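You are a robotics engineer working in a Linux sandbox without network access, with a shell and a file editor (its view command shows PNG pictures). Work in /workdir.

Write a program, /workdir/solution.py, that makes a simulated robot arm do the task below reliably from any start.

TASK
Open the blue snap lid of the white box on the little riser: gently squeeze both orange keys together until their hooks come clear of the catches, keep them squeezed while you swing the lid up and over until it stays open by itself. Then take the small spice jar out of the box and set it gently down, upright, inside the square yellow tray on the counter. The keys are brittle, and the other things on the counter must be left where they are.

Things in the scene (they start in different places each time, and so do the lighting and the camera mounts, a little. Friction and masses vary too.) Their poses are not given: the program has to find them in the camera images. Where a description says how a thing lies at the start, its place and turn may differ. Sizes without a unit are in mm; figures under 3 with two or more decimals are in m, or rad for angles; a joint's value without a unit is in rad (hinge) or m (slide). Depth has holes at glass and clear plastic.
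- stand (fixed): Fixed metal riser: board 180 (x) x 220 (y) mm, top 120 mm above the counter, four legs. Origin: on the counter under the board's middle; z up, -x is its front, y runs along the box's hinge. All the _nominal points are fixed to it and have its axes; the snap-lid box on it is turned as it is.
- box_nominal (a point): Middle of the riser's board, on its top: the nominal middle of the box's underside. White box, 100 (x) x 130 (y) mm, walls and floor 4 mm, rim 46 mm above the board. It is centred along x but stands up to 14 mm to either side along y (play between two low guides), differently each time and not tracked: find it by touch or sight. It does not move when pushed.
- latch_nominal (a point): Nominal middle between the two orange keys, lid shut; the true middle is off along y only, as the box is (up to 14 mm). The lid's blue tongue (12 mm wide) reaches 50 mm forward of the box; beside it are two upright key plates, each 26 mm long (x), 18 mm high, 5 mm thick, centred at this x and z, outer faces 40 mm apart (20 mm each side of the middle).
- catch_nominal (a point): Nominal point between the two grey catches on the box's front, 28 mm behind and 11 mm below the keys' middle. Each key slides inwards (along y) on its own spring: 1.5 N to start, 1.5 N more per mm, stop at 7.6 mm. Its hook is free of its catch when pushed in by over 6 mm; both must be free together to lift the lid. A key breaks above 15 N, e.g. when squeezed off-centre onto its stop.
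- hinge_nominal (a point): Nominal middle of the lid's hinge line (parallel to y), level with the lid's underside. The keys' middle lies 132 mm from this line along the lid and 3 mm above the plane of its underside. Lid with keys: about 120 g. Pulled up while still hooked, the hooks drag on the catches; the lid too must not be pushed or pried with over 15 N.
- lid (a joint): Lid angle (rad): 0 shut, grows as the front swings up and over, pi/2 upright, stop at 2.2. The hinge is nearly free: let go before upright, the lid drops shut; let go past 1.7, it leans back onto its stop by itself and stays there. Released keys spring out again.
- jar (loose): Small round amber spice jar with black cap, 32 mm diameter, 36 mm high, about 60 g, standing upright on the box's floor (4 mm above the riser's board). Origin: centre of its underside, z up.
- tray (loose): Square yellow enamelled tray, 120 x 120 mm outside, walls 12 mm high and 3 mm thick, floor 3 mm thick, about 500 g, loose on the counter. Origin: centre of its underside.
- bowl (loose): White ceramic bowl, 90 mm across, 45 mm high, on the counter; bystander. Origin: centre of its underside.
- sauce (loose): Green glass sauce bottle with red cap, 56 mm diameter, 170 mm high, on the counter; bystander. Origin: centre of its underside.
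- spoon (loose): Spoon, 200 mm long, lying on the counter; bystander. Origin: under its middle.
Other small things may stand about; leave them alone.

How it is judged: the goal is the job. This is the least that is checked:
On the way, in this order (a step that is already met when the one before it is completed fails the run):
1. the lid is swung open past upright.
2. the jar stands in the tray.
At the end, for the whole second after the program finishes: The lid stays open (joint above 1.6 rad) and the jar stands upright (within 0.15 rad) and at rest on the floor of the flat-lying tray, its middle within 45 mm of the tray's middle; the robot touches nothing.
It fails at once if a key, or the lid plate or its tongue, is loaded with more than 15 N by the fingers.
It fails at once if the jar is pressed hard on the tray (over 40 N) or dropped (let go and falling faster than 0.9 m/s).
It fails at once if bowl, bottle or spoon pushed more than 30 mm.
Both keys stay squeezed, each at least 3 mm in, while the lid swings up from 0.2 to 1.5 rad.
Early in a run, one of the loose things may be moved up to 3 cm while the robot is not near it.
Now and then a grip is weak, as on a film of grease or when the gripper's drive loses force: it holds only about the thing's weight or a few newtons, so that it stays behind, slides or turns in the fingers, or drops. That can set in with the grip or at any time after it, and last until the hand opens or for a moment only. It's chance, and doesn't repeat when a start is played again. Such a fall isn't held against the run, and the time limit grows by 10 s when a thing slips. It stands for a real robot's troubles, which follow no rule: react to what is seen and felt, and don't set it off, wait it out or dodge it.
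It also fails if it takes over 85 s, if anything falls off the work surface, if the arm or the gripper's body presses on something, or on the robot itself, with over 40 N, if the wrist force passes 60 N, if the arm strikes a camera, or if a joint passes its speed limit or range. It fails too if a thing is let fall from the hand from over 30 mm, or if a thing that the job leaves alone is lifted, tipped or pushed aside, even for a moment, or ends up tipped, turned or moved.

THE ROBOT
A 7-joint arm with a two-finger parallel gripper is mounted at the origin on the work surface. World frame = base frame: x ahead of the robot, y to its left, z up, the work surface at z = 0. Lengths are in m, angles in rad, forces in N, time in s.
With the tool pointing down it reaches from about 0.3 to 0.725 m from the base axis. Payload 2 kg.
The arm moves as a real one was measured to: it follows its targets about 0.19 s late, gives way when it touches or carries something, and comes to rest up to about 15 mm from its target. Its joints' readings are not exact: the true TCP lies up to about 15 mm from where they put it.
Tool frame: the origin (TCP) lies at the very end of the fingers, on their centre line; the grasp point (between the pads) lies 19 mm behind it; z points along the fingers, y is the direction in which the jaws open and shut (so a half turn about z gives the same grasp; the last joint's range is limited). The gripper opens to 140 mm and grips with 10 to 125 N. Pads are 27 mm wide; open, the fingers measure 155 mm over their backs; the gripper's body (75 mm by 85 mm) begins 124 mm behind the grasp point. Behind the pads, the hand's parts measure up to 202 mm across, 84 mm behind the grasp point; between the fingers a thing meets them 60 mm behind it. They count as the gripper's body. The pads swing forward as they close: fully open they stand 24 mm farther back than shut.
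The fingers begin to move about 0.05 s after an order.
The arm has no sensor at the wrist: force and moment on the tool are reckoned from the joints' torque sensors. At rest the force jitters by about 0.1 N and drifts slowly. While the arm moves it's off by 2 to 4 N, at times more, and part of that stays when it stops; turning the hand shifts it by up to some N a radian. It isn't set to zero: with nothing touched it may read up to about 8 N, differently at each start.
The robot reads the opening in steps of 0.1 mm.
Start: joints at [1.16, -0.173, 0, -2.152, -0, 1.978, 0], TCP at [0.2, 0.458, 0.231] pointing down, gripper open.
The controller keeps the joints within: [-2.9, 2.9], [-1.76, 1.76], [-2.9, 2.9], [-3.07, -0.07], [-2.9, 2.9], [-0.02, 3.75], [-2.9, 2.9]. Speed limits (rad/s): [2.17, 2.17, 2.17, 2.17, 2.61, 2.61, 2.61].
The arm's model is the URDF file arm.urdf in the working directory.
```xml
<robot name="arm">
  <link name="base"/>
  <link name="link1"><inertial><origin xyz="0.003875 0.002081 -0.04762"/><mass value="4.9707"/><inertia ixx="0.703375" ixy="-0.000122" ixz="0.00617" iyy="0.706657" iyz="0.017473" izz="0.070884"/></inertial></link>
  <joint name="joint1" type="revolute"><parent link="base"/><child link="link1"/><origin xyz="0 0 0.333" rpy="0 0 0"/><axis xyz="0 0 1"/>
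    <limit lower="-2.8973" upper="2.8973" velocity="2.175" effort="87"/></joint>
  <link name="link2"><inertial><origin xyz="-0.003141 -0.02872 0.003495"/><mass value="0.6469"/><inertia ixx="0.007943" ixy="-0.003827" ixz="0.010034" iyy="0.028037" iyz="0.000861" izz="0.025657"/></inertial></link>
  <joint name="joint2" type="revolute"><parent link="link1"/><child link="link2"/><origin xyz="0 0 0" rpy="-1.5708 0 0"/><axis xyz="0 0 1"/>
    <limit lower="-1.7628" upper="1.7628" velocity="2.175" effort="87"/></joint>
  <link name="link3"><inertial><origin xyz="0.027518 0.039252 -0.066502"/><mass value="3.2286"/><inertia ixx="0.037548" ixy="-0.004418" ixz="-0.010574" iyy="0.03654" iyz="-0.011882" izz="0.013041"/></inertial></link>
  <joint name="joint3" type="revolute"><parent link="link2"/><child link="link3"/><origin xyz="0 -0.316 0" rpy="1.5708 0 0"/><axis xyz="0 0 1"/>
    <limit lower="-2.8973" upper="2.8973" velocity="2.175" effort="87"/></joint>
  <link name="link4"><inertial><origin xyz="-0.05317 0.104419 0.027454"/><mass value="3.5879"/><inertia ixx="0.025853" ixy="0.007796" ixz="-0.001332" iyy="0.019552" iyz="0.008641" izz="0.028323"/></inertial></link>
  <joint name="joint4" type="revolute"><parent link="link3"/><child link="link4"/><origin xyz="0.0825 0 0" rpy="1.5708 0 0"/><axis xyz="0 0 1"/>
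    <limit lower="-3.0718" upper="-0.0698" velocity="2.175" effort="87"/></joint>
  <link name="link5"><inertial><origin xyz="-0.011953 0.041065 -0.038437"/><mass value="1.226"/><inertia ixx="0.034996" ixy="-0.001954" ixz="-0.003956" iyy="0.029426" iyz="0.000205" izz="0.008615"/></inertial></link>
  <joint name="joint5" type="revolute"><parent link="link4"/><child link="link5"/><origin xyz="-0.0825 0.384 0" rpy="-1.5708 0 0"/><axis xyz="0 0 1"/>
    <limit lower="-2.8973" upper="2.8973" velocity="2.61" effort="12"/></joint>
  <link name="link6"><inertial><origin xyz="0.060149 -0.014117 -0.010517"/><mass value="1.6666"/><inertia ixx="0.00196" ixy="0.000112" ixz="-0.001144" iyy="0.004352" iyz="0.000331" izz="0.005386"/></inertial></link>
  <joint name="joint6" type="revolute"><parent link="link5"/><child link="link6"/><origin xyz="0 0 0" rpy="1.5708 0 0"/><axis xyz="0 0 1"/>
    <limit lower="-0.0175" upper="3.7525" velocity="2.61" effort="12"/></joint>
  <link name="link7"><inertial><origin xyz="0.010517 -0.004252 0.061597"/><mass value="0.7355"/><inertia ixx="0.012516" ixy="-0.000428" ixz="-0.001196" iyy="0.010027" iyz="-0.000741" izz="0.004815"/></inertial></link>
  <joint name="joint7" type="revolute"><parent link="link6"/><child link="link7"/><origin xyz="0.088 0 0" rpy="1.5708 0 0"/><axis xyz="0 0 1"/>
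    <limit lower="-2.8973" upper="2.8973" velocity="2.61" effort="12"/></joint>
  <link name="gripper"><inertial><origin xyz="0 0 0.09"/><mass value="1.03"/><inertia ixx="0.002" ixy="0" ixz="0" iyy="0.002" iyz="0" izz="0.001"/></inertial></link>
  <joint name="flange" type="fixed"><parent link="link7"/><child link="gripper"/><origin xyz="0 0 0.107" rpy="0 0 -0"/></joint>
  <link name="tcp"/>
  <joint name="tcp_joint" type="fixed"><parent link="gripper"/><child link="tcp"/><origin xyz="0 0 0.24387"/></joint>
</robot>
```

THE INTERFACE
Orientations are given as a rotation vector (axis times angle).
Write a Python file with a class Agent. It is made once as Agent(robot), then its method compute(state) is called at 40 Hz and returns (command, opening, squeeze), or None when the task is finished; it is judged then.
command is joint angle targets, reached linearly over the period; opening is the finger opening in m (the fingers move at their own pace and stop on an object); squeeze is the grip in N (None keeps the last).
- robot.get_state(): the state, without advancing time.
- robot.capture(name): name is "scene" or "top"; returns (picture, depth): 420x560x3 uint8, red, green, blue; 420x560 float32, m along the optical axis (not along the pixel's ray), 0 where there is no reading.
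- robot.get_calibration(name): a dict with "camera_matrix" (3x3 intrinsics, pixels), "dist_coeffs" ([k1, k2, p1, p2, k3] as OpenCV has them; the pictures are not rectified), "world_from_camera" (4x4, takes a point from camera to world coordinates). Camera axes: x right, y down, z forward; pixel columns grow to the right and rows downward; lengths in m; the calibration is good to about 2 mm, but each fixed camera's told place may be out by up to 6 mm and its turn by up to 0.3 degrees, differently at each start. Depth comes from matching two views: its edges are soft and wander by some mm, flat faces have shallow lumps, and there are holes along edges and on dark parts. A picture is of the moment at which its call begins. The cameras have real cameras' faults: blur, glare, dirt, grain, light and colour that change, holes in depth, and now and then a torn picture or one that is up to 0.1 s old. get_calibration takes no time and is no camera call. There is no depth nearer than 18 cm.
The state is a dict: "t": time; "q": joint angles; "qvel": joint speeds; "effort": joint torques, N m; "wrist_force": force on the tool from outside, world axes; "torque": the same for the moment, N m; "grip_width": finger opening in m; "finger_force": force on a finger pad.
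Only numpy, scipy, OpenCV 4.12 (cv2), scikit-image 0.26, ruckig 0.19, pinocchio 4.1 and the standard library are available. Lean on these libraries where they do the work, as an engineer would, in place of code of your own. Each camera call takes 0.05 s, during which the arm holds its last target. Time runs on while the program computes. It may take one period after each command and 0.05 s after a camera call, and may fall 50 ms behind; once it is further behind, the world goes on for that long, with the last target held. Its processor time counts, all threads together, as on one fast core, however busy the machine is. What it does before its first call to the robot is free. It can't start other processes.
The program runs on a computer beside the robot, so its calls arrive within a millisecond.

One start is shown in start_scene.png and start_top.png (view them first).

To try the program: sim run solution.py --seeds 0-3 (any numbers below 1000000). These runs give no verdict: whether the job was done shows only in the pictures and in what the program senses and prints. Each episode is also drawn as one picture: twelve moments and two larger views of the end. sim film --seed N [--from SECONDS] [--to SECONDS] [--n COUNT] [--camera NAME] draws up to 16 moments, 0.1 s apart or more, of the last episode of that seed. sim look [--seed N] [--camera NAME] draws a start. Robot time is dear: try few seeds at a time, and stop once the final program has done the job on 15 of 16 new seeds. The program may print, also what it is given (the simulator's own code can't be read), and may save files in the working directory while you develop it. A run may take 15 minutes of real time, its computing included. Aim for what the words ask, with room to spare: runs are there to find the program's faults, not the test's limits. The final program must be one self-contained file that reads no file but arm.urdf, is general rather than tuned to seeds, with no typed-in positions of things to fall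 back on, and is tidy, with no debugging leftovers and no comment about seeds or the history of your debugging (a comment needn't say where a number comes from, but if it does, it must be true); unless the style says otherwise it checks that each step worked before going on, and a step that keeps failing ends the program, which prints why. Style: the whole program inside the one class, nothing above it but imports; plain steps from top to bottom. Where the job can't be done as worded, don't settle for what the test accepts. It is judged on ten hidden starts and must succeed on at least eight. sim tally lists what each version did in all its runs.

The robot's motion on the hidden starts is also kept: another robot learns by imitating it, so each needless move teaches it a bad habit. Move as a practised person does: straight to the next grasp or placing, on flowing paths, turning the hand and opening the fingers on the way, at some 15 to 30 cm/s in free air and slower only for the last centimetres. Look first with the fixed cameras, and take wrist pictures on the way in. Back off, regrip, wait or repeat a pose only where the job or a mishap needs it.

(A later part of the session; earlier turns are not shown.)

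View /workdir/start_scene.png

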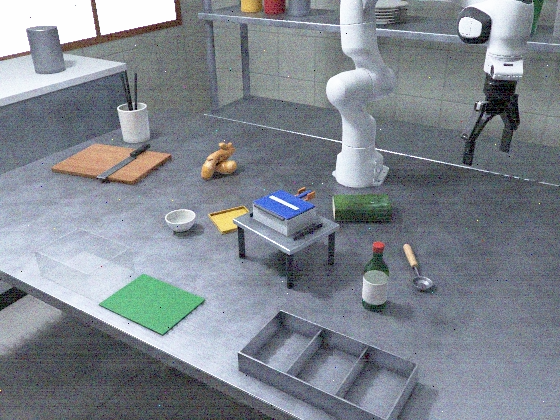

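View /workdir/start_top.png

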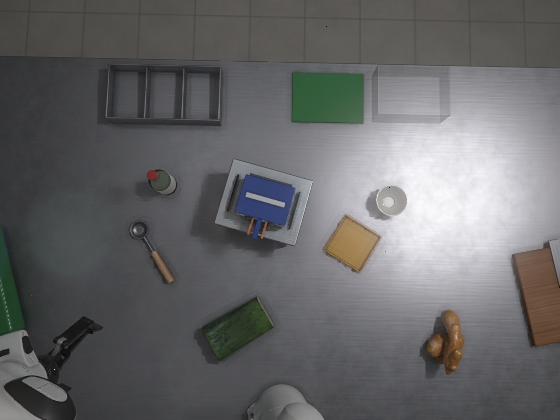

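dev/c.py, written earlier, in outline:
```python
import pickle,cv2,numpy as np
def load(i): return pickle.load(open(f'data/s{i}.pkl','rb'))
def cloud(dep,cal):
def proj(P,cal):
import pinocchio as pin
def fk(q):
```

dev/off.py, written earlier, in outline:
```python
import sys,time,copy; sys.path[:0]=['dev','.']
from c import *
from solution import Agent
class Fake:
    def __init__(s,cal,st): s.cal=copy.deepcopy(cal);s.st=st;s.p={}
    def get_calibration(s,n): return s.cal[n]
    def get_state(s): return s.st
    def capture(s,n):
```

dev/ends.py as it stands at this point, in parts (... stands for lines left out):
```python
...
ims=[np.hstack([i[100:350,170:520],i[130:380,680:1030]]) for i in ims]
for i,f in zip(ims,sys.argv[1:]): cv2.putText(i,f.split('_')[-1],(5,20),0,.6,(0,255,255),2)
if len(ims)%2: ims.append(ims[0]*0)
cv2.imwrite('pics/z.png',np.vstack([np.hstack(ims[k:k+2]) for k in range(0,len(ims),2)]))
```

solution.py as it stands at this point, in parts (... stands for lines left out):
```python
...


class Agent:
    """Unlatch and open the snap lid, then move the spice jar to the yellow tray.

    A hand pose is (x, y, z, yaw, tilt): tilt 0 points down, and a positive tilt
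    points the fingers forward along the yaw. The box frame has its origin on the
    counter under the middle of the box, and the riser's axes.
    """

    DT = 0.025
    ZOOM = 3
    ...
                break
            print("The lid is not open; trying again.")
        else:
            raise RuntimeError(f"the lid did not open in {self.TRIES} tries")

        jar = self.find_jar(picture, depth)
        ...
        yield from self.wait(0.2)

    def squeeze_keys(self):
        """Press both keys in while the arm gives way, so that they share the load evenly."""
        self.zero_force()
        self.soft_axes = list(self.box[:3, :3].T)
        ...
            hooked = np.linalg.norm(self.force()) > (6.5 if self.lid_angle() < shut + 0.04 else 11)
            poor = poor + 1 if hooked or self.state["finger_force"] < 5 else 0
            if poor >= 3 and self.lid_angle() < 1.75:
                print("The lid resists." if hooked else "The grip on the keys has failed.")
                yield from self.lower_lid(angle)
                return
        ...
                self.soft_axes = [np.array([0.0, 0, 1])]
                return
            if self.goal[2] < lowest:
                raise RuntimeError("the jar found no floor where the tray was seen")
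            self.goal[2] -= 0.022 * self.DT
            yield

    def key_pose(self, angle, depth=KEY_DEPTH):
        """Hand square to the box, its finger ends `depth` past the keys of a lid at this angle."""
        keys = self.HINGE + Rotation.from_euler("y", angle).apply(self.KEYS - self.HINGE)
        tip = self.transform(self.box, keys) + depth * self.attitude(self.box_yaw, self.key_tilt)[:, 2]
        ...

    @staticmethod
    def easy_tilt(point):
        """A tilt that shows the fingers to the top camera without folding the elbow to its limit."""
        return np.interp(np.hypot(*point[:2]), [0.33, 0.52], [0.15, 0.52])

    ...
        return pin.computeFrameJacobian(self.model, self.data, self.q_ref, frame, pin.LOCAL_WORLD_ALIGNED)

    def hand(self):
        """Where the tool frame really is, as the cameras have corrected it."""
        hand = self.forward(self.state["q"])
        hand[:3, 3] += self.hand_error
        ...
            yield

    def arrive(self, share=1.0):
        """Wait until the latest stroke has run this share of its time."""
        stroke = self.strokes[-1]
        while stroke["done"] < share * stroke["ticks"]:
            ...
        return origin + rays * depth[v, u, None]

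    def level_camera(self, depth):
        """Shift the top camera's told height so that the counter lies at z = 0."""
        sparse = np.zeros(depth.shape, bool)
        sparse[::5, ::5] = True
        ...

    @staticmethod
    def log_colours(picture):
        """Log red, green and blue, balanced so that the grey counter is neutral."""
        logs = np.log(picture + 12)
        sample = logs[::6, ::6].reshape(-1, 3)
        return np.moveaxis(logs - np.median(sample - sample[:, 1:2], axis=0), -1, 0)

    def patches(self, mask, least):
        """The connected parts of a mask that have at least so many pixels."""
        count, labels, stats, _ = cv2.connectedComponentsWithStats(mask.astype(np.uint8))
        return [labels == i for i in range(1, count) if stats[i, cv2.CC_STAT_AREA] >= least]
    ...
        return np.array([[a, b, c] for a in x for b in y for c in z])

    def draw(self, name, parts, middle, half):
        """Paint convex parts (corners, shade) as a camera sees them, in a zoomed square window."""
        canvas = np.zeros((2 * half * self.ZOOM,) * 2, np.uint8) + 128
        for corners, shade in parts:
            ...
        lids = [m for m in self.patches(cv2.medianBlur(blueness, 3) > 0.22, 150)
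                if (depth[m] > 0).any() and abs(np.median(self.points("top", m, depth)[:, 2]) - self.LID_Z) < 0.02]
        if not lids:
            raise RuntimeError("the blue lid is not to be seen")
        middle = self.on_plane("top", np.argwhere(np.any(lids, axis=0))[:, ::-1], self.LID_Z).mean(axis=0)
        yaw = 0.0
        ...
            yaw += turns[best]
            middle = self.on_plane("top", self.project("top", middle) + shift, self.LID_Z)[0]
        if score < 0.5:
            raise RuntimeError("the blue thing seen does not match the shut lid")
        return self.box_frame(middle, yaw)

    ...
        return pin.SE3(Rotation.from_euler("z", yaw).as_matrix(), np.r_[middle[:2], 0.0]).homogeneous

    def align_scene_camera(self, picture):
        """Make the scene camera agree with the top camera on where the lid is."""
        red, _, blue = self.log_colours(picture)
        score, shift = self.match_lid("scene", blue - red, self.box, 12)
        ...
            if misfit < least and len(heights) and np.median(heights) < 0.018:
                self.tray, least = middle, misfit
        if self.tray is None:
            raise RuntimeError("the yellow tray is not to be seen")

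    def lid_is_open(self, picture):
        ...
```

```bash
cd /workdir; cp solution.py dev/v2.py; cat > solution.py <<'E'
from collections import deque
from itertools import product

import cv2
import numpy as np
import pinocchio as pin
from scipy import ndimage
from scipy.spatial.transform import Rotation


class Agent:
    """Unlatch and open the snap lid, then move the spice jar to the yellow tray.

    job() lists the steps. They are generators that yield once per control period.
    A hand pose is (x, y, z, yaw, tilt) of the finger ends: tilt 0 points down, a
    positive tilt points forward along the yaw. The box frame has the riser's axes
    and its origin on the counter under the middle of the box.
    """

    DT = 0.025
    TRIES = 4
    ZOOM = 3

    # How the arm follows its targets: a delay, springs and dampers in the joints
    # and at the flange, and dry friction in the joints.
    LAG_TICKS = 4
    JOINT_SPRING = np.diag([40.0, 32, 50, 25, 35, 27, 10])
    JOINT_DAMPER = np.diag([4.5, 7, 5, 5, 3.5, 2.5, 1])
    FLANGE_SPRING = np.diag([380.0] * 3 + [14] * 3)
    FLANGE_DAMPER = np.diag([35.0] * 3 + [2] * 3)
    FRICTION = np.array([0.55, 0.8, 0.55, 0.6, 0.9, 0.6, 0.35])

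    # Sizes of the things; HINGE and KEYS are in the box frame.
    TRAY_Z, BOARD_Z, FLOOR_Z, RIM_Z, LID_Z = 0.003, 0.120, 0.124, 0.166, 0.172
    HINGE = np.array([0.050, 0.0, 0.166])
    KEYS = np.array([-0.082, 0.0, 0.169])
    JAR_RADIUS, JAR_HEIGHT, CAP_HEIGHT = 0.016, 0.036, 0.012

    KEY_DEPTH = 0.012  # how far the finger ends reach past the keys' middle
    KEY_FORCE = 12.4  # the hooks come free at 10.5 N and a key breaks at 15 N
    OPEN_ANGLE = 2.0
    JAR_FORCE = 18.0
    RELEASE_OPENING = 0.052

    def __init__(self, robot):
        cv2.setNumThreads(1)
        self.model = pin.buildModelFromUrdf("arm.urdf")
        self.data = self.model.createData()
        self.tcp, self.flange = self.model.getFrameId("tcp"), self.model.getFrameId("gripper")
        self.robot = robot
        self.cameras = {name: robot.get_calibration(name) for name in ("top", "scene")}
        self.state = robot.get_state()

        self.q_ref = self.q_sent = np.array(self.state["q"], float)
        self.q_past = deque([self.q_ref] * (self.LAG_TICKS + 1), maxlen=self.LAG_TICKS + 1)
        self.q_trim = np.zeros(7)
        hand = self.forward(self.q_ref)
        self.goal = np.r_[hand[:3, 3], np.arctan2(hand[1, 0], hand[0, 0]), 0.0]
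        self.strokes = []
        self.hand_error = np.zeros(3)
        self.forces = deque(maxlen=6)
        self.force_zero = np.zeros(3)
        self.soft_axes = []
        self.opening = self.opening_goal = self.state["grip_width"]
        self.opening_speed, self.squeeze = 0.0, self.KEY_FORCE
        self.tray = None
        self.clutter = np.zeros((0, 3))
        self.steps = self.job()

    def compute(self, state):
        self.state = state
        self.forces.append(np.array(state["wrist_force"]))
        try:
            next(self.steps)
        except StopIteration:
            return None
        except RuntimeError as reason:
            print("Stopped:", reason)
            return None
        step = self.opening_speed * self.DT
        self.opening += np.clip(self.opening_goal - self.opening, -step, step)
        return self.joint_targets(), self.opening, self.squeeze

    # ---------------------------------------------------------------- the job

    def job(self):
        self.survey()

        for _ in range(self.TRIES):
            yield from self.reach_keys()
            if (yield from self.squeeze_keys()):
                yield from self.swing_lid()
            yield from self.let_go(0.060)
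            yield from self.stand_back(self.transform(self.box, [-0.025, 0, self.RIM_Z]), self.box_yaw)
            picture, depth = self.look("top")
            if self.lid_is_open(picture):
                break
            print("The lid is not open.")
        else:
            raise RuntimeError(f"the lid did not open in {self.TRIES} tries")

        self.note_tray(picture, depth)
        self.note_clutter(depth)
        jar = self.find_jar(picture, depth, in_box=True)
        if jar is None:
            jar = yield from self.search_jar(self.box[:3, 3] + [0, 0, self.RIM_Z])

        for _ in range(self.TRIES):
            grip, opening, place = self.plan_transfer(jar)
            if (yield from self.pick_jar(grip, opening)) and (yield from self.carry_jar(grip, place)):
                yield from self.set_jar_down()
            yield from self.let_go(max(opening, self.RELEASE_OPENING))
            jar = yield from self.search_jar(self.hand()[:3, 3])
            if self.stands_in_tray(jar):
                print("Done: the lid is open and the jar stands in the tray.")
                return
            print("The jar does not stand in the tray.")
        raise RuntimeError(f"the jar was not placed in {self.TRIES} tries")

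    def survey(self):
        """Find the box and the tray while the arm is still out of the way."""
        picture, depth = self.look("top", steady=True)
        self.level_camera(depth)
        self.box = self.find_box(picture, depth)
        self.box_yaw = np.arctan2(self.box[1, 0], self.box[0, 0])
        self.key_tilt = self.easy_tilt(self.transform(self.box, self.KEYS))
        self.note_tray(picture, depth)
        self.note_clutter(depth)
        self.bare_heights = self.heights(depth)
        self.backdrop = {"top": picture, "scene": self.look("scene", steady=True)[0]}
        self.align_scene_camera(self.backdrop["scene"])

    def reach_keys(self):
        """Come up to the keys, sight the fingers against them, and slip in on either side."""
        self.fingers(0.072, 0.04)
        self.move(self.key_pose(0, -0.045))
        yield from self.arrive()
        yield from self.wait(0.1)
        self.hand_error = self.sight_hand()
        self.move(self.key_pose(0, -0.045))
        self.move(self.key_pose(0), 0.055)
        self.fingers(0.058, 0.016)
        yield from self.arrive()
        self.fingers(0.046, 0.06)
        yield from self.wait(0.2)

    def squeeze_keys(self):
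        """Press both keys in while the arm gives way, so that they share the load evenly."""
        self.zero_force()
        self.soft_axes = list(self.box[:3, :3].T)
        self.squeeze = self.KEY_FORCE
        for _ in self.wait(4.0):
            pad, uneven = self.state["finger_force"], abs(self.force() @ self.box[:3, 1])
            if pad > self.KEY_FORCE - 0.6 and uneven < 1.2:
                if self.state["grip_width"] < 0.028:
                    return True
                break
            self.fingers(0.021, 0.0 if pad > 6 and uneven > 2 else 0.018 if pad < 9 else 0.01)
            yield
        print("The keys did not go in evenly.")
        return False

    def swing_lid(self):
        """Lead the keys round the hinge. They turn between the pads."""
        ticks, poor, shut = round(3.4 / self.DT), 0, self.lid_angle()
        for tick in range(1, ticks + 1):
            angle = self.OPEN_ANGLE * self.ease(tick / ticks)
            self.follow_arc(angle)
            yield
            lifted = self.lid_angle() - shut
            if lifted > 0.2:  # clear of the catches: keep the keys in, but well off their stops
                self.fingers(0.027, 0.008)
            resists = np.linalg.norm(self.force()) > (6.5 if lifted < 0.04 else 11)
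            poor = poor + 1 if resists or self.state["finger_force"] < 3 else 0
            if poor >= 3:
                print("The lid resists." if resists else "The grip on the keys has failed.")
                if lifted < 1.75:
                    yield from self.lower_lid(angle)
                return

    def lower_lid(self, angle):
        """Take the lid back down, for as long as it is held."""
        ticks = round((0.4 + 1.4 * angle) / self.DT)
        for tick in range(1, ticks + 1):
            if self.state["finger_force"] < 0.3:
                return
            self.follow_arc(angle * (1 - self.ease(tick / ticks)))
            yield

    def let_go(self, opening):
        self.halt()
        self.fingers(opening, 0.07)
        yield from self.wait(0.3)
        self.soft_axes = []

    def stand_back(self, point, yaw, gap=0.05):
        """Rise, and hold the hand just short of the top camera's line of sight to a point."""
        here = self.aim()
        short = point - gap * np.array([np.cos(yaw), np.sin(yaw), 0])
        near_box = min(np.linalg.norm(self.to_box(p)[:2]) for p in (here[:3], short)) < 0.18
        height = 0.235 if near_box else 0.16
        tip = self.on_plane("top", self.project("top", short), height)[0]
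        if here[2] < height - 0.03:
            self.move(np.r_[here[:2], height, here[3:]], 0.14)
            yield from self.arrive(0.4)
        self.move(np.r_[tip, yaw, self.easy_tilt(tip)])
        yield from self.arrive()
        yield from self.wait(0.1)

    def search_jar(self, last_known):
        """Look for the jar where it was let go or lost, drawing back farther while it is hidden."""
        on_riser = np.all(np.abs(self.to_box(last_known)[:2]) < [0.09, 0.11])
        point = np.r_[last_known[:2], self.RIM_Z if on_riser else self.JAR_HEIGHT]
        yaw = self.box_yaw if on_riser else np.arctan2(point[1], point[0])
        for gap in (0.06, 0.13, np.hypot(*point[:2]) - 0.3):
            yield from self.stand_back(point, yaw, min(gap, np.hypot(*point[:2]) - 0.3))
            for steady in (False, True):
                picture, depth = self.look("top", steady)
                jar = self.find_jar(picture, depth)
                if jar is not None and self.stands_in_tray(jar):
                    return jar
            for _ in range(8):  # a fallen jar may still be rolling
                if jar is None:
                    break
                yield from self.wait(0.2)
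                before, jar = jar, self.find_jar(*self.look("top", steady=True))
                if jar is not None and np.linalg.norm(jar[0] - before[0]) < 0.003:
                    return jar
        raise RuntimeError("the jar is not to be seen at rest")

    def pick_jar(self, grip, opening):
        """Come down round the jar, stopping if the fingers meet anything, and close on it."""
        self.fingers(opening, 0.05)
        for pose in self.route(self.aim(), grip):
            self.move(pose, 0.15)
            yield from self.arrive(0.6)
        self.zero_force()
        self.move(grip, 0.08 if self.aim()[2] - grip[2] < 0.1 else 0.12)
        for _ in self.arrive():
            if self.force()[2] > 8 and self.held_back() > 0.003:
                self.halt()
                self.soft_axes = [np.array([0.0, 0, 1])]
                if self.hand()[2, 3] > grip[2] + 0.012:
                    print("The fingers met something on the way to the jar.")
                    return False
                break
            yield
        self.squeeze = self.JAR_FORCE
        self.fingers(0.015, 0.06)
        for _ in self.wait(1.0):
            yield
            if self.state["finger_force"] > 0.7 * self.JAR_FORCE:
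                break
        self.soft_axes = []
        return self.holding()

    def carry_jar(self, grip, place):
        """Up, across and down to just above the tray, in one blended motion."""
        legs = [(pose, 0.14, 0.45) for pose in self.route(grip, place)]
        legs[-1] = (legs[-1][0], 0.15, 0.6)
        legs.append((place + [0, 0, 0.018, 0, 0], 0.14, 0.8))
        for pose, speed, share in legs:
            self.move(pose, speed)
            for _ in self.arrive(share):
                if not self.holding():
                    print("The jar has slipped out of the fingers.")
                    return False
                yield
        return True

    def set_jar_down(self):
        """Sink slowly until the tray both stops the hand and pushes back."""
        self.zero_force()
        lowest, heights = self.goal[2] - 0.04, deque([np.inf] * 3, maxlen=3)
        while self.holding():
            heights.append(self.hand()[2, 3])
            if self.force()[2] > 3 and heights[0] - heights[-1] < 0.0004:
                self.soft_axes = [np.array([0.0, 0, 1])]
                return
            if self.goal[2] < lowest:
                raise RuntimeError("the jar found no floor where the tray was seen")
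            self.goal[2] -= 0.022 * self.DT
            yield

    def holding(self):
        return 0.025 < self.state["grip_width"] < 0.05

    def stands_in_tray(self, jar):
        middle, axis = jar
        return axis[2] > 0.9 and middle[2] < 0.04 and np.linalg.norm(middle[:2] - self.tray[:2, 3]) < 0.036

    # --------------------------------------------------------------- planning

    def key_pose(self, angle, depth=KEY_DEPTH):
        """Hand square to the box, its finger ends `depth` past the keys of a lid at this angle."""
        keys = self.HINGE + Rotation.from_euler("y", angle).apply(self.KEYS - self.HINGE)
        tip = self.transform(self.box, keys) + depth * self.attitude(self.box_yaw, self.key_tilt)[:, 2]
        return np.r_[tip, self.box_yaw, self.key_tilt]

    def lid_angle(self):
        hand = self.hand()
        arm = self.to_box(hand[:3, 3] - self.KEY_DEPTH * hand[:3, 2]) - self.HINGE
        return np.arctan2(arm[2], -arm[0])

    def follow_arc(self, angle):
        """Be firm along the keys' arc, and give way along the lid and along the hinge."""
        self.goal = self.key_pose(angle) - np.r_[self.hand_error, 0, 0]
        now = self.lid_angle()
        self.soft_axes = [self.box[:3, 1], self.box[:3, :3] @ [-np.cos(now), 0, np.sin(now)]]

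    @staticmethod
    def easy_tilt(point):
        """A tilt that shows the fingers to the top camera without folding the elbow to its limit."""
        return np.interp(np.hypot(*point[:2]), [0.33, 0.52], [0.15, 0.52])

    def route(self, start, end):
        """Poses leading to above `end`: higher than the box, and round the front of the open lid."""
        high = self.RIM_Z + 0.052
        poses = [np.r_[start[:2], high, start[3:]]] if start[2] < high - 0.02 else []
        a, b = self.to_box(start[:3]), self.to_box(end[:3])
        for y in sorted((-0.13, 0.13), reverse=a[1] > b[1]):
            if (a[1] - y) * (b[1] - y) < 0:
                share = (y - a[1]) / (b[1] - a[1])
                if a[0] + share * (b[0] - a[0]) > 0.025:
                    turned = start[3:] + share * (end[3:] - start[3:])
                    poses.append(np.r_[self.transform(self.box, [0.02, y, high]), turned])
        return poses + [np.r_[end[:2], high, end[3:]]]

    def plan_transfer(self, jar):
        """The grip, finger opening and placing that need least turning, have room and can be reached."""
        obstacles = self.obstacles()
        for grip, opening in self.by_room(self.grips(jar), obstacles):
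            q = self.follow_through(self.q_ref, [self.aim()] + self.route(self.aim(), grip) + [grip])
            if q is None:
                continue
            for place, _ in self.by_room(self.placings(jar, grip, opening), obstacles):
                if self.follow_through(q, [grip] + self.route(grip, place) + [place]) is not None:
                    return grip, opening, place
        raise RuntimeError("the jar lies where the hand cannot take it")

    def grips(self, jar):
        """Ways to close the jaws across the jar, as (effort, pose, opening)."""
        middle, axis = jar
        bearing = np.arctan2(middle[1], middle[0])
        standing = abs(axis[2]) > 0.9
        if standing:
            easiest = self.box_yaw if middle[2] > self.BOARD_Z else bearing
            yaws = easiest + np.linspace(-1.6, 1.6, 17)
            tilts = (0.15, 0.0) if axis[2] > 0 else (0.6, 0.3, 0.0, -0.3)
        else:
            easiest = bearing + (np.arctan2(axis[1], axis[0]) - bearing + np.pi / 2) % np.pi - np.pi / 2
            yaws, tilts = (easiest,), np.linspace(-0.8, 0.8, 9)
        for yaw, tilt, opening, shift in product(yaws, tilts, (0.056, 0.048, 0.042), (0.0, 0.004, -0.004)):
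            forward = np.array([np.cos(yaw), np.sin(yaw), 0])
            depth = 0.011 if standing else min(0.008, (0.012 - 0.0135 * abs(np.sin(tilt))) / np.cos(tilt))
            tip = middle + 0.005 * axis + shift * forward + depth * self.attitude(yaw, tilt)[:, 2]
            effort = 0.3 * abs(yaw - easiest) + 20 * abs(shift) + np.exp((self.JAR_RADIUS - opening / 2) / 0.004)
            effort += 0.3 * abs(tilt - 0.15) + 0.6 * max(abs(tilt + self.righting(jar, yaw)) - 0.8, 0)
            yield effort, np.r_[tip, yaw, tilt], opening

    @staticmethod
    def righting(jar, yaw):
        """The change of tilt that stands the jar up. One on its cap is first laid on its side."""
        axis = jar[1]
        if axis[2] < -0.9:
            return -np.pi / 2
        return np.arctan2(axis[:2] @ [np.cos(yaw), np.sin(yaw)], axis[2])

    def placings(self, jar, grip, opening):
        """Ways to stand the jar in the tray, as (effort, pose, opening). A slight lean rights itself."""
        held = (jar[0] - grip[:3]) @ self.attitude(*grip[3:])
        righting = self.righting(jar, grip[3])
        bearing = np.arctan2(self.tray[1, 3], self.tray[0, 3])
        away = self.tray[:3, 3] - self.box[:3, 3]
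        leans = (0.0, 0.15, 0.3) if abs(righting) > 0.1 else (0.0,)
        for turn, lean, shift in product(np.linspace(-1.6, 1.6, 9), leans, (0.0, 0.015)):
            yaw, tilt = bearing + turn, grip[4] + righting - np.sign(righting) * lean
            if abs(tilt) < 1.15:
                middle = self.tray[:3, 3] + shift * away / np.linalg.norm(away)
                middle[2] = self.TRAY_Z + self.JAR_HEIGHT / 2 + 0.012 * lean
                pose = np.r_[middle - self.attitude(yaw, tilt) @ held, yaw, tilt]
                yield 0.2 * abs(turn) + lean + 4 * shift, pose, max(opening, self.RELEASE_OPENING)

    def by_room(self, choices, obstacles):
        """The choices in which the hand touches nothing, least effort and most room first."""
        choices = sorted(choices, key=lambda choice: choice[0])
        if choices:
            offsets = np.linalg.norm(obstacles[:, :2] - choices[0][1][:2], axis=1)
            obstacles = obstacles[offsets < 0.13 + 0.35 * max(abs(np.sin(c[1][4])) for c in choices)]
        rated = []
        for effort, pose, opening in choices + [(np.inf, None, None)]:
            while rated and rated[0][0] <= effort:
                yield rated.pop(0)[1:]
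            if pose is not None:
                room = self.room(pose, opening, obstacles)
                if room > 0:
                    rated = sorted(rated + [(effort + np.exp(-room / 0.005), pose, opening)], key=lambda r: r[0])

    def room(self, pose, opening, obstacles):
        """Least distance from the obstacle points to the pads, finger links, gripper body and wrist."""
        x, y, z = ((obstacles - pose[:3]) @ self.attitude(*pose[3:])).T
        x, y, half = np.abs(x), np.abs(y), opening / 2
        blocks = ((0.0135, half + 0.0075, 0.0, 0.035), (0.0135, half + 0.013, 0.035, 0.068),
                  (0.018, half + 0.034, 0.068, 0.12), (0.04, 0.072, 0.12, 0.244), (0.085, 0.085, 0.244, 0.41))
        return min(np.maximum(np.maximum(x - wide, y - across), np.maximum(z + front, -back - z)).min(initial=1.0)
                   for wide, across, front, back in blocks)

    def obstacles(self):
        """Points on the box's rim, the board, the open lid, the tray's rim and everything else seen."""
        def ring(half_x, half_y, z, count):
            along = np.linspace(-1, 1, count)
            return np.r_[self.block(half_x * along, (-half_y, half_y), (z,)),
                         self.block((-half_x, half_x), half_y * along, (z,))]
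        lid = np.r_[self.block(np.linspace(-0.1, 0, 9), np.linspace(-0.065, 0.065, 11), (0,)),
                    self.block((-0.15, -0.13, -0.11), (-0.02, 0, 0.02), (-0.01,))]
        riser = np.r_[ring(0.046, 0.061, self.RIM_Z, 30), ring(0.046, 0.061, 0.145, 20),
                      ring(0.05, 0.065, self.RIM_Z, 20), ring(0.09, 0.124, self.BOARD_Z - 0.003, 30),
                      self.HINGE + Rotation.from_euler("y", 2.2).apply(lid)]
        return np.r_[self.transform(self.box, riser), self.transform(self.tray, ring(0.058, 0.058, 0.012, 20)),
                     self.clutter]

    def follow_through(self, q, poses):
        """The joints after passing through these poses, or None if the arm cannot."""
        for start, end in zip(poses, poses[1:]):
            for pose in np.linspace(start, end, 6)[1:]:
                q = self.inverse(q, pose - np.r_[self.hand_error, 0, 0])
                miss = np.linalg.norm(self.forward(q)[:3, 3] + self.hand_error - pose[:3])
                spare = np.minimum(q - self.model.lowerPositionLimit, self.model.upperPositionLimit - q)
                if miss > 0.002 or spare.min() < 0.03 or q[3] > -0.75:
                    return None
        return q

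    # ----------------------------------------------------------------- motion

    @staticmethod
    def attitude(yaw, tilt):
        return pin.rpy.rpyToMatrix(np.pi, -tilt, yaw)

    @staticmethod
    def ease(x):
        return x ** 3 * (10 - 15 * x + 6 * x * x)

    @staticmethod
    def flat_frame(middle, yaw):
        return pin.SE3(pin.rpy.rpyToMatrix(0.0, 0.0, yaw), np.r_[middle[:2], 0.0]).homogeneous

    @staticmethod
    def transform(frame, points):
        return np.asarray(points) @ frame[:3, :3].T + frame[:3, 3]

    def to_box(self, points):
        return (points - self.box[:3, 3]) @ self.box[:3, :3]

    def forward(self, q):
        pin.framesForwardKinematics(self.model, self.data, np.asarray(q, float))
        return self.data.oMf[self.tcp].homogeneous

    def jacobian(self, q, frame):
        return pin.computeFrameJacobian(self.model, self.data, q, frame, pin.LOCAL_WORLD_ALIGNED)

    @staticmethod
    def joint_step(jacobian, twist):
        """Damped least squares that spares joint 3, so that the elbow stays upright."""
        weighted = (jacobian * [1, 1, 0.05, 1, 1, 1, 1]).T
        return weighted @ np.linalg.solve(jacobian @ weighted + 1e-5 * np.eye(6), twist)

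    def inverse(self, q, pose):
        attitude = self.attitude(*pose[3:])
        for _ in range(3):
            hand = self.forward(q)
            miss = np.r_[pose[:3] - hand[:3, 3], pin.log3(attitude @ hand[:3, :3].T)]
            q = q + self.joint_step(self.jacobian(q, self.tcp), miss)
        return q

    def hand(self):
        """Where the tool frame really is, as the cameras have corrected it."""
        hand = self.forward(self.state["q"])
        hand[:3, 3] += self.hand_error
        return hand

    def aim(self):
        """The pose at which the strokes under way will end."""
        return self.goal + np.r_[self.hand_error, 0, 0]

    def held_back(self):
        return self.forward(self.state["q"])[2, 3] - self.forward(self.q_past[0])[2, 3]

    def move(self, pose, speed=0.16):
        """Begin a minimum-jerk stroke at a mean speed. It adds to those under way, so they blend."""
        change = pose - self.aim()
        turn = self.attitude(*pose[3:])[:, 2] - self.attitude(*self.goal[3:])[:, 2]
        tip, wrist = np.linalg.norm(change[:3]), np.linalg.norm(change[:3] - 0.35 * turn)
        seconds = max(tip / speed, wrist / 0.18, 2.5 * np.sqrt(max(tip, wrist)), np.abs(change[3:]).max() / 0.7, 0.5)
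        self.goal = self.goal + change
        self.strokes.append({"change": change, "ticks": round(seconds / self.DT), "done": 0})

    def arrive(self, share=1.0):
        """Wait until the latest stroke has run this share of its time."""
        stroke = self.strokes[-1]
        while stroke["done"] < share * stroke["ticks"]:
            yield

    def wait(self, seconds):
        for _ in range(round(seconds / self.DT)):
            yield

    def reference(self):
        return self.goal - sum(s["change"] * (1 - self.ease(s["done"] / s["ticks"])) for s in self.strokes)

    def halt(self):
        """Replace the strokes under way by a short run-out."""
        now, ticks = self.reference(), 8
        pace = sum(s["change"] * (self.ease((s["done"] + 1) / s["ticks"]) - self.ease(s["done"] / s["ticks"]))
                   for s in self.strokes)
        change = pace * 2 * ticks / 1.875 + np.zeros(5)
        self.goal, self.strokes = now + change / 2, [{"change": change, "ticks": 2 * ticks, "done": ticks}]

    def fingers(self, opening, speed):
        self.opening_goal, self.opening_speed = opening, speed

    def zero_force(self):
        self.force_zero = np.mean(self.forces, axis=0)

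    def force(self):
        return np.mean(list(self.forces)[-2:], axis=0) - self.force_zero

    def joint_targets(self):
        """Advance the reference, lead it by what inertia, damping and friction take, and trim the rest.

        Along the soft axes the trim drives the force to zero instead of the position error.
        """
        for stroke in self.strokes:
            stroke["done"] += 1
        self.q_ref = self.inverse(self.q_ref, self.reference())
        self.q_past.append(self.q_ref)
        self.strokes = [s for s in self.strokes if s["done"] < s["ticks"]]

        speed = (self.q_past[-1] - self.q_past[-2]) / self.DT
        acceleration = (self.q_past[-1] - 2 * self.q_past[-2] + self.q_past[-3]) / self.DT ** 2
        tip, flange = self.jacobian(self.q_ref, self.tcp), self.jacobian(self.q_ref, self.flange)
        spring = self.JOINT_SPRING + flange.T @ self.FLANGE_SPRING @ flange
        damper = self.JOINT_DAMPER + flange.T @ self.FLANGE_DAMPER @ flange
        torque = (pin.crba(self.model, self.data, self.q_ref) @ np.clip(acceleration, -5, 5) + damper @ speed
                  + self.FRICTION * np.tanh(speed / 0.015))

        error = self.q_past[0] - self.state["q"]
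        for axis in self.soft_axes:
            error = error - self.joint_step(tip, np.r_[axis, 0, 0, 0]) * (axis @ tip[:3] @ error)
            error = error + 0.6 * np.linalg.solve(spring, tip[:3].T @ axis) * (axis @ self.force())
        self.q_trim = np.clip(self.q_trim + 2.5 * self.DT * error, -0.1, 0.1)
        targets = self.q_ref + np.linalg.solve(spring, torque) + 0.5 * error + self.q_trim

        step = 0.7 * self.model.velocityLimit * self.DT
        targets = np.clip(targets, self.q_sent - step, self.q_sent + step)
        self.q_sent = np.clip(targets, self.model.lowerPositionLimit + 0.02, self.model.upperPositionLimit - 0.02)
        return self.q_sent

    # ---------------------------------------------------------------- cameras

    def look(self, name, steady=False):
        """A picture and its depth. A steady one is the median of three, free of a torn frame."""
        if steady:
            shots = zip(*(self.robot.capture(name) for _ in range(3)))
            picture, depth = (np.maximum(np.minimum(a, b), np.minimum(np.maximum(a, b), c)) for a, b, c in shots)
        else:
            picture, depth = self.robot.capture(name)
        return picture.astype(np.float32), depth

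    def project(self, name, points):
        camera = self.cameras[name]
        local = self.transform(np.linalg.inv(camera["world_from_camera"]), points).reshape(-1, 3)
        pixels, _ = cv2.projectPoints(local, np.zeros(3), np.zeros(3), camera["camera_matrix"], camera["dist_coeffs"])
        return pixels.reshape(np.shape(points)[:-1] + (2,))

    def rays(self, name, pixels):
        camera = self.cameras[name]
        flat = cv2.undistortPoints(np.asarray(pixels, np.float32).reshape(-1, 1, 2),
                                   camera["camera_matrix"], camera["dist_coeffs"])[:, 0]
        frame = camera["world_from_camera"]
        return frame[:3, 3], np.c_[flat, np.ones(len(flat))] @ frame[:3, :3].T

    def on_plane(self, name, pixels, z):
        origin, rays = self.rays(name, pixels)
        return origin + rays * (np.reshape(z, (-1, 1)) - origin[2]) / rays[:, 2:]

    def heights(self, depth):
        """Height above the counter of each pixel of the top camera, NaN where there is no depth."""
        camera = self.cameras["top"]
        slope = camera["world_from_camera"][2, :3] @ np.linalg.inv(camera["camera_matrix"])
        v, u = np.ogrid[:depth.shape[0], :depth.shape[1]]
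        z = camera["world_from_camera"][2, 3] + (slope[0] * u + slope[1] * v + slope[2]).astype(np.float32) * depth
        return np.where(depth > 0, z, np.nan).astype(np.float32)

    def level_camera(self, depth):
        """Shift the top camera's told height so that the counter lies at z = 0."""
        z = self.heights(depth)[::4, ::4]
        self.cameras["top"]["world_from_camera"][2, 3] -= np.median(z[np.abs(z) < 0.015])

    @staticmethod
    def log_colours(picture):
        """Log red, green and blue, balanced so that the grey counter is neutral."""
        logs = cv2.log(picture + 12)
        sample = logs[::6, ::6].reshape(-1, 3)
        return [plane - cast for plane, cast in zip(cv2.split(logs), np.median(sample - sample[:, 1:2], axis=0))]

    @staticmethod
    def patches(mask, least):
        """The connected parts of a mask that have at least so many pixels."""
        count, labels, stats, _ = cv2.connectedComponentsWithStats(mask.astype(np.uint8))
        return [labels == i for i in range(1, count) if stats[i, cv2.CC_STAT_AREA] >= least]

    @staticmethod
    def grow(mask, pixels):
        return cv2.dilate(mask.astype(np.uint8), np.ones((2 * pixels + 1,) * 2, np.uint8)) > 0

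    @staticmethod
    def block(x, y, z):
        return np.array(list(product(x, y, z)))

    def draw(self, name, parts, middle, half):
        """Paint convex parts (corners, shade) as a camera sees them, in a zoomed square window."""
        canvas = np.full((2 * half * self.ZOOM,) * 2, 128, np.uint8)
        for corners, shade in parts:
            pixels = (self.project(name, corners) - middle + half + 0.5) * self.ZOOM - 0.5
            hull = cv2.convexHull(np.round(16 * pixels).astype(np.int32))
            cv2.fillConvexPoly(canvas, hull, 128 + 127 * shade, cv2.LINE_8, 4)
        return cv2.GaussianBlur((canvas - np.float32(128)) / 127, (0, 0), 0.6 * self.ZOOM)

    def window(self, image, middle, half):
        """The zoomed square window of an image that matches draw()."""
        part = cv2.getRectSubPix(np.asarray(image, np.float32), (2 * half, 2 * half), (middle[0], middle[1]))
        zoom = np.array([[self.ZOOM, 0, 0.0], [0, self.ZOOM, 0.0]])
        zoom[:, 2] = self.ZOOM - 0.5
        return cv2.warpAffine(part, zoom, (2 * half * self.ZOOM,) * 2, borderMode=cv2.BORDER_REPLICATE)

    # ---------------------------------------------------------- finding things

    def match_lid(self, name, blueness, box, reach):
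        """Slide a drawing of the shut lid over a picture; give the best score and its shift in pixels."""
        parts = [(self.block((-0.05, 0.05), (-0.065, 0.065), (self.RIM_Z, self.LID_Z)), 1),
                 (self.block((-0.10, -0.05), (-0.006, 0.006), (self.RIM_Z, self.LID_Z)), 1),
                 (self.block((-0.006, 0.006), (-0.05, 0.05), (self.LID_Z,)), 0)]
        parts += [(self.block((-0.095, -0.069), (s * 0.015, s * 0.02), (0.160, 0.178)), -1) for s in (-1, 1)]
        middle = self.project(name, self.transform(box, [-0.02, 0, self.LID_Z])).round()
        drawing = self.draw(name, [(self.transform(box, c), shade) for c, shade in parts], middle, 44)
        seen = self.window(blueness, middle, 44 + reach)
        seen, drawing = (a - cv2.blur(a, (9 * self.ZOOM,) * 2) for a in (seen, drawing))
        _, score, _, place = cv2.minMaxLoc(cv2.matchTemplate(seen, drawing, cv2.TM_CCOEFF_NORMED))
        return score, np.array(place) / self.ZOOM - reach

    def find_box(self, picture, depth):
        """The box frame, from the blue patch at the lid's height."""
        red, _, blue = self.log_colours(picture)
        blueness = blue - red
        lid = (cv2.medianBlur(blueness, 3) > 0.18) & (np.abs(self.heights(depth) - self.LID_Z) < 0.015)
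        patches = self.patches(lid, 150)
        if not patches:
            raise RuntimeError("the blue lid is not to be seen")
        largest = self.grow(max(patches, key=np.count_nonzero), 12) & lid
        middle, yaw = self.on_plane("top", np.argwhere(largest).mean(axis=0)[::-1], self.LID_Z)[0], 0.0
        for spread, count, reach in ((1.2, 17, 16), (0.1, 9, 3), (0.02, 9, 2)):
            turns = yaw + np.linspace(-spread, spread, count)
            fits = [self.match_lid("top", blueness, self.flat_frame(middle, t), reach) + (t,) for t in turns]
            score, shift, yaw = max(fits, key=lambda fit: fit[0])
            middle = self.on_plane("top", self.project("top", middle) + shift, self.LID_Z)[0]
        if score < 0.5:
            raise RuntimeError("the blue thing seen does not match the shut lid")
        return self.flat_frame(middle, yaw)

    def align_scene_camera(self, picture):
        """Make the scene camera agree with the top camera on where the lid is."""
        red, _, blue = self.log_colours(picture)
        score, shift = self.match_lid("scene", blue - red, self.box, 12)
        if score > 0.3:
            self.cameras["scene"]["camera_matrix"][:2, 2] += shift

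    def lid_is_open(self, picture):
        """It is bluer behind the hinge than over the box only when the lid leans back."""
        red, _, blue = self.log_colours(picture)

        def blueness(x, z):
            spots = self.transform(self.box, self.block(x, np.linspace(-0.05, 0.05, 9), (z,)))
            return np.median(ndimage.map_coordinates(blue - red, self.project("top", spots).T[::-1], order=1))
        return blueness((0.075, 0.085), 0.21) > blueness((0.0, 0.02), self.RIM_Z) + 0.1

    def note_tray(self, picture, depth):
        """Take the low yellow patch that best fills a 120 mm square; if it is hidden, keep the last sighting."""
        red, green, blue = self.log_colours(picture)
        yellowness = cv2.medianBlur(np.minimum(red - 0.1, green) - blue, 5)
        low = ~(self.heights(depth) > 0.025)
        least = 0.04
        for threshold in (0.25, 0.12):
            for patch in self.patches((yellowness > threshold) & low, 500):
                edge = np.vstack(cv2.findContours(patch.astype(np.uint8), cv2.RETR_EXTERNAL, cv2.CHAIN_APPROX_SIMPLE)[0])
                middle, sides, turn = cv2.minAreaRect(1000 * self.on_plane("top", edge, 0.008)[:, :2].astype(np.float32))
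                misfit = np.abs(np.array(sides) / 1000 - 0.12).sum()
                if misfit < least:
                    self.tray, least = self.flat_frame(np.array(middle) / 1000, np.radians(turn)), misfit
            if least < 0.015:
                break
        if self.tray is None:
            raise RuntimeError("the yellow tray is not to be seen")

    def note_clutter(self, depth):
        """Remember what stands on the counter besides the riser and the robot."""
        z = self.heights(depth)
        v, u = 2 * np.array(np.nonzero(((z > 0.02) & ~self.grow(z > 0.2, 6))[::2, ::2]))
        points = self.on_plane("top", np.c_[u, v], z[v, u])
        self.clutter = np.r_[self.clutter, points[np.any(np.abs(self.to_box(points)[:, :2]) > [0.11, 0.135], axis=1)]]

    def finger_parts(self, width):
        """Corners of each finger's pad, pad holder, inner link and outer link, in the tool frame."""
        end, y = -0.1 * (1 - np.sqrt(1 - (width / 0.2 - 0.049) ** 2)), width / 2

        def slab(half_x, inner, outer, *z):
            return self.block((-half_x, half_x), (inner, outer), z)
        finger = [slab(0.0135, y, y + 0.0075, end, end - 0.066),
                  slab(0.008, y + 0.007, y + 0.013, end - 0.033, end - 0.075),
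                  np.r_[slab(0.0175, y + 0.001, y + 0.012, end - 0.068), slab(0.0175, 0.008, 0.019, -0.168)],
                  np.r_[slab(0.0135, y + 0.019, y + 0.031, end - 0.072),
                        slab(0.0135, 0.048 + 0.12 * y, 0.060 + 0.12 * y, -0.160)]]
        return finger + [corners * [1, -1, 1] for corners in finger]

    def sight_hand(self):
        """How far the hand is from where the joints put it, by the black fingers' outline in both cameras."""
        hand = self.forward(self.state["q"])
        parts = [(self.transform(hand, c), 1) for c in self.finger_parts(self.state["grip_width"])]
        pads = hand[:3, 3] - 0.03 * hand[:3, 2]
        errors = np.mgrid[-24:25:1.5, -24:25:1.5, -24:25:1.5].reshape(3, -1).T / 1000
        total, half, reach = 0.0, 32, 14
        for name in self.cameras:
            picture, depth = self.look(name)
            grey, empty = (cv2.cvtColor(p, cv2.COLOR_RGB2GRAY) for p in (picture, self.backdrop[name]))
            empty *= np.median((grey[::6, ::6] + 1) / (empty[::6, ::6] + 1))
            distance = np.linalg.solve(self.cameras[name]["world_from_camera"], np.r_[pads, 1])[2]
            hidden = (depth > 0) & (depth < distance - 0.14)
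            middle = self.project(name, pads).round()
            grey, empty, hidden = (self.window(a, middle, half + reach) for a in (grey, empty, hidden))
            black = np.percentile(cv2.blur(grey, (7, 7))[::3, ::3], 3)
            darkness = (black + 0.45 * (empty - black) - grey) / np.maximum(empty - black, 30)
            darkness = np.clip(darkness, -0.4, 0.4) * (1 - hidden)
            near_pads = cv2.dilate(self.draw(name, parts[::4], middle, half), np.ones((9 * self.ZOOM,) * 2))
            drawing = (2 * self.draw(name, parts, middle, half) - 1) * near_pads
            scores = cv2.matchTemplate(darkness, drawing, cv2.TM_CCORR)
            slope = (self.project(name, pads + 0.01 * np.eye(3)) - self.project(name, pads)) / 0.01
            places = (errors @ slope + reach) * self.ZOOM
            total = total + ndimage.map_coordinates(scores, places.T[::-1], order=1, mode="nearest")
        return errors[np.argmax(total)]

    def find_jar(self, picture, depth, in_box=False):
        """The jar's middle and the way its cap points, or None.

        Its cap stands proud of what the first picture showed, and its glass leaves a hole in the depth.
        """
        def region(half_x, half_y, z):
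            corners = self.project("top", self.transform(self.box, self.block((-half_x, half_x), (-half_y, half_y), (z,))))
            return cv2.fillConvexPoly(np.zeros(depth.shape, np.uint8), cv2.convexHull(corners.round().astype(np.int32)), 1) > 0
        z, inside = self.heights(depth), region(0.046, 0.061, 0.16)
        ground = np.where(region(0.056, 0.07, 0.16), self.FLOOR_Z, self.bare_heights)
        raised = (z - ground > 0.017) & (z - ground < 0.05)
        hole = np.isnan(z) & ~np.isnan(ground) & ~self.grow(z > 0.2, 4)
        blobs = cv2.blur(((raised | hole) & (inside | (not in_box))).astype(np.float32), (11, 11))
        colours = self.log_colours(picture)
        best, found = 0.3, None
        for _ in range(1 if in_box else 4):
            _, fill, _, pixel = cv2.minMaxLoc(blobs)
            if fill < 0.5:
                break
            cv2.circle(blobs, pixel, 14, 0, -1)
            on_board = np.nanmedian(self.window(ground, pixel, 3)) > 0.06
            level = self.FLOOR_Z if inside[pixel[::-1]] else self.BOARD_Z if on_board else 0.0
            score, jar = self.fit_jar(colours, raised, hole, np.array(pixel, float), level, in_box)
            print("cand", pixel, round(fill, 2), round(score, 2), jar)
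            if score > best:
                best, found = score, jar
        return found

    def fit_jar(self, colours, raised, hole, pixel, level, upright):
        """Match drawings of the jar, standing, on its cap and lying, to a spot of the top picture."""
        half, reach = 13, 6
        red, green, blue, raised, hole = (self.window(a, pixel, half + reach) for a in (*colours, raised, hole))
        light, black = np.percentile(green, [60, 4])
        dark = np.clip((light - green) / max(light - black, 0.15), 0, 1)
        jar_like = dark - 0.5 + np.minimum(raised + hole, 1) - 0.5
        cap_like = (0.4 * raised - 0.2 * hole + 0.5 * np.clip(1 - (red - blue) / 0.2, -1, 1)) * np.clip(jar_like, 0, 1)
        axes = [np.array([0.0, 0, 1])]
        if not upright:
            axes += [-axes[0]] + [np.array([np.cos(a), np.sin(a), 0]) for a in np.arange(24) * np.pi / 12]
        circle = self.JAR_RADIUS * np.array([[np.cos(a), np.sin(a), 0] for a in np.arange(16) * np.pi / 8])
        fits = []
        for axis in axes:
            height = level + (self.JAR_HEIGHT / 2 if axis[2] else self.JAR_RADIUS)
            middle = self.on_plane("top", pixel, height)[0]
            ring = circle if axis[2] else np.outer(circle[:, 0], np.cross(axis, [0, 0, 1])) + np.outer(circle[:, 1], [0, 0, 1])
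            foot, neck, top = (middle + ring + (h - self.JAR_HEIGHT / 2) * axis
                               for h in (0, self.JAR_HEIGHT - self.CAP_HEIGHT, self.JAR_HEIGHT))
            parts = [(np.r_[foot, neck], -1), (np.r_[neck, top], 1)][::-1 if axis[2] < 0 else 1]
            outline = self.draw("top", [(np.r_[foot, top], 1)], pixel, half)
            scores = (cv2.matchTemplate(jar_like, outline, cv2.TM_CCORR)
                      + cv2.matchTemplate(cap_like, self.draw("top", parts, pixel, half), cv2.TM_CCORR))
            _, score, _, place = cv2.minMaxLoc(scores)
            middle = self.on_plane("top", pixel + np.array(place) / self.ZOOM - reach, height)[0]
            fits.append((score / (150 * self.ZOOM ** 2), (middle, axis)))
        print("   fits", np.round([fits[0][0], fits[min(1, len(fits) - 1)][0], max(f[0] for f in fits[-24:])], 2))
        return max(fits, key=lambda fit: fit[0])
E
cat > dev/rep.py <<'E'
import sys,glob,time; sys.path[:0]=['dev','.']
from c import *
from solution import Agent
from off import Fake,overlay
def boot(d):
    P=d['pics'];f=Fake(d['cal'],P[0][1]);f.p={'top':[p[2] for p in P[:3]],'scene':[p[2] for p in P[3:6]]}
    a=Agent(f);a.survey();return a,f,P
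if __name__=='__main__':
  ims=[]
  for fn in sorted(glob.glob('data/r_*.pkl')):
    d=pickle.load(open(fn,'rb'));t=time.process_time();a,f,P=boot(d);t1=time.process_time()
    f.p={p[0]:[p[2]] for p in P[6:8]};a.state=P[6][1];a.hand_error=a.sight_hand()
    print(fn,(a.box-d['box'])[:2,3]*1e3,a.hand_error*1e3,d['log'][-1]['he']*1e3,a.tray[:2,3],round(t1-t,3))
    row=[]
    for k in (6,7):
        n,_,(im,_)=P[k];H=a.hand();row.append(overlay(a,n,im,[a.transform(H,c) for c in a.finger_parts(a.state['grip_width'])[::4]],a.project(n,H[:3,3]-.02*H[:3,2]).round(),33))
    ims.append(np.hstack(row))
    n,st,(im,dep)=P[-3];im=im.astype(np.float32);t=time.process_time()
    a.q_ref=st['q'];H=fk(st['q']);a.goal=np.r_[H[:3,3],a.box_yaw,np.arccos(-H[2,2])]
    o=a.lid_is_open(im);a.note_tray(im,dep);a.note_clutter(dep);j=a.find_jar(im,dep,True);t1=time.process_time()
    g,op,pl=a.plan_transfer(j);ob=a.obstacles()
    print('  ',o,'jar',a.to_box(j[0])*1e3,'grip',a.to_box(g[:3])*1e3,g[3]-a.box_yaw,g[4],op,'room',round(a.room(g,op,ob)*1e3,1),'place',(pl[:3]-a.tray[:3,3])*1e3,pl[3]-np.arctan2(pl[1],pl[0]),round(a.room(pl,op,ob)*1e3,1),'t',round(t1-t,3),round(time.process_time()-t1,3))
    n,st,(im,dep)=P[-2];t=time.process_time();j=a.find_jar(im.astype(np.float32),dep);print('   end',j and a.stands_in_tray(j),round(time.process_time()-t,3))
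  while len(ims)%3: ims.append(ims[0]*0)
  cv2.imwrite('pics/z.png',np.vstack([np.hstack(ims[k:k+3]) for k in range(0,len(ims),3)]))
E
OMP_NUM_THREADS=1 python3 dev/rep.py
```

View /workdir/pics/z.png

```text
data/r_51_6.pkl [-0.17 -0.32] [-7.5 -1.5 -7.5] [-7.5 -1.5 -7.5] [ 0.43 -0.16] 0.232
Traceback (most recent call last):
  File "/workdir/dev/rep.py", line 20, in <module>
    o=a.lid_is_open(im);a.note_tray(im,dep);a.note_clutter(dep);j=a.find_jar(im,dep,True);t1=time.process_time()
                                                                  ~~~~~~~~~~^^^^^^^^^^^^^
  File "/workdir/solution.py", line 772, in find_jar
    score, jar = self.fit_jar(colours, raised, hole, np.array(pixel, float), level, in_box)
                 ~~~~~~~~~~~~^^^^^^^^^^^^^^^^^^^^^^^^^^^^^^^^^^^^^^^^^^^^^^^^^^^^^^^^^^^^^^
  File "/workdir/solution.py", line 799, in fit_jar
    scores = (cv2.matchTemplate(jar_like, outline, cv2.TM_CCORR)
              ~~~~~~~~~~~~~~~~~^^^^^^^^^^^^^^^^^^^^^^^^^^^^^^^^^
cv2.error: OpenCV(4.12.0) /io/opencv/modules/imgproc/src/templmatch.cpp:1168: error: (-215:Assertion failed) (depth == CV_8U || depth == CV_32F) && type == _templ.type() && _img.dims() <= 2 in function 'matchTemplate'
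```

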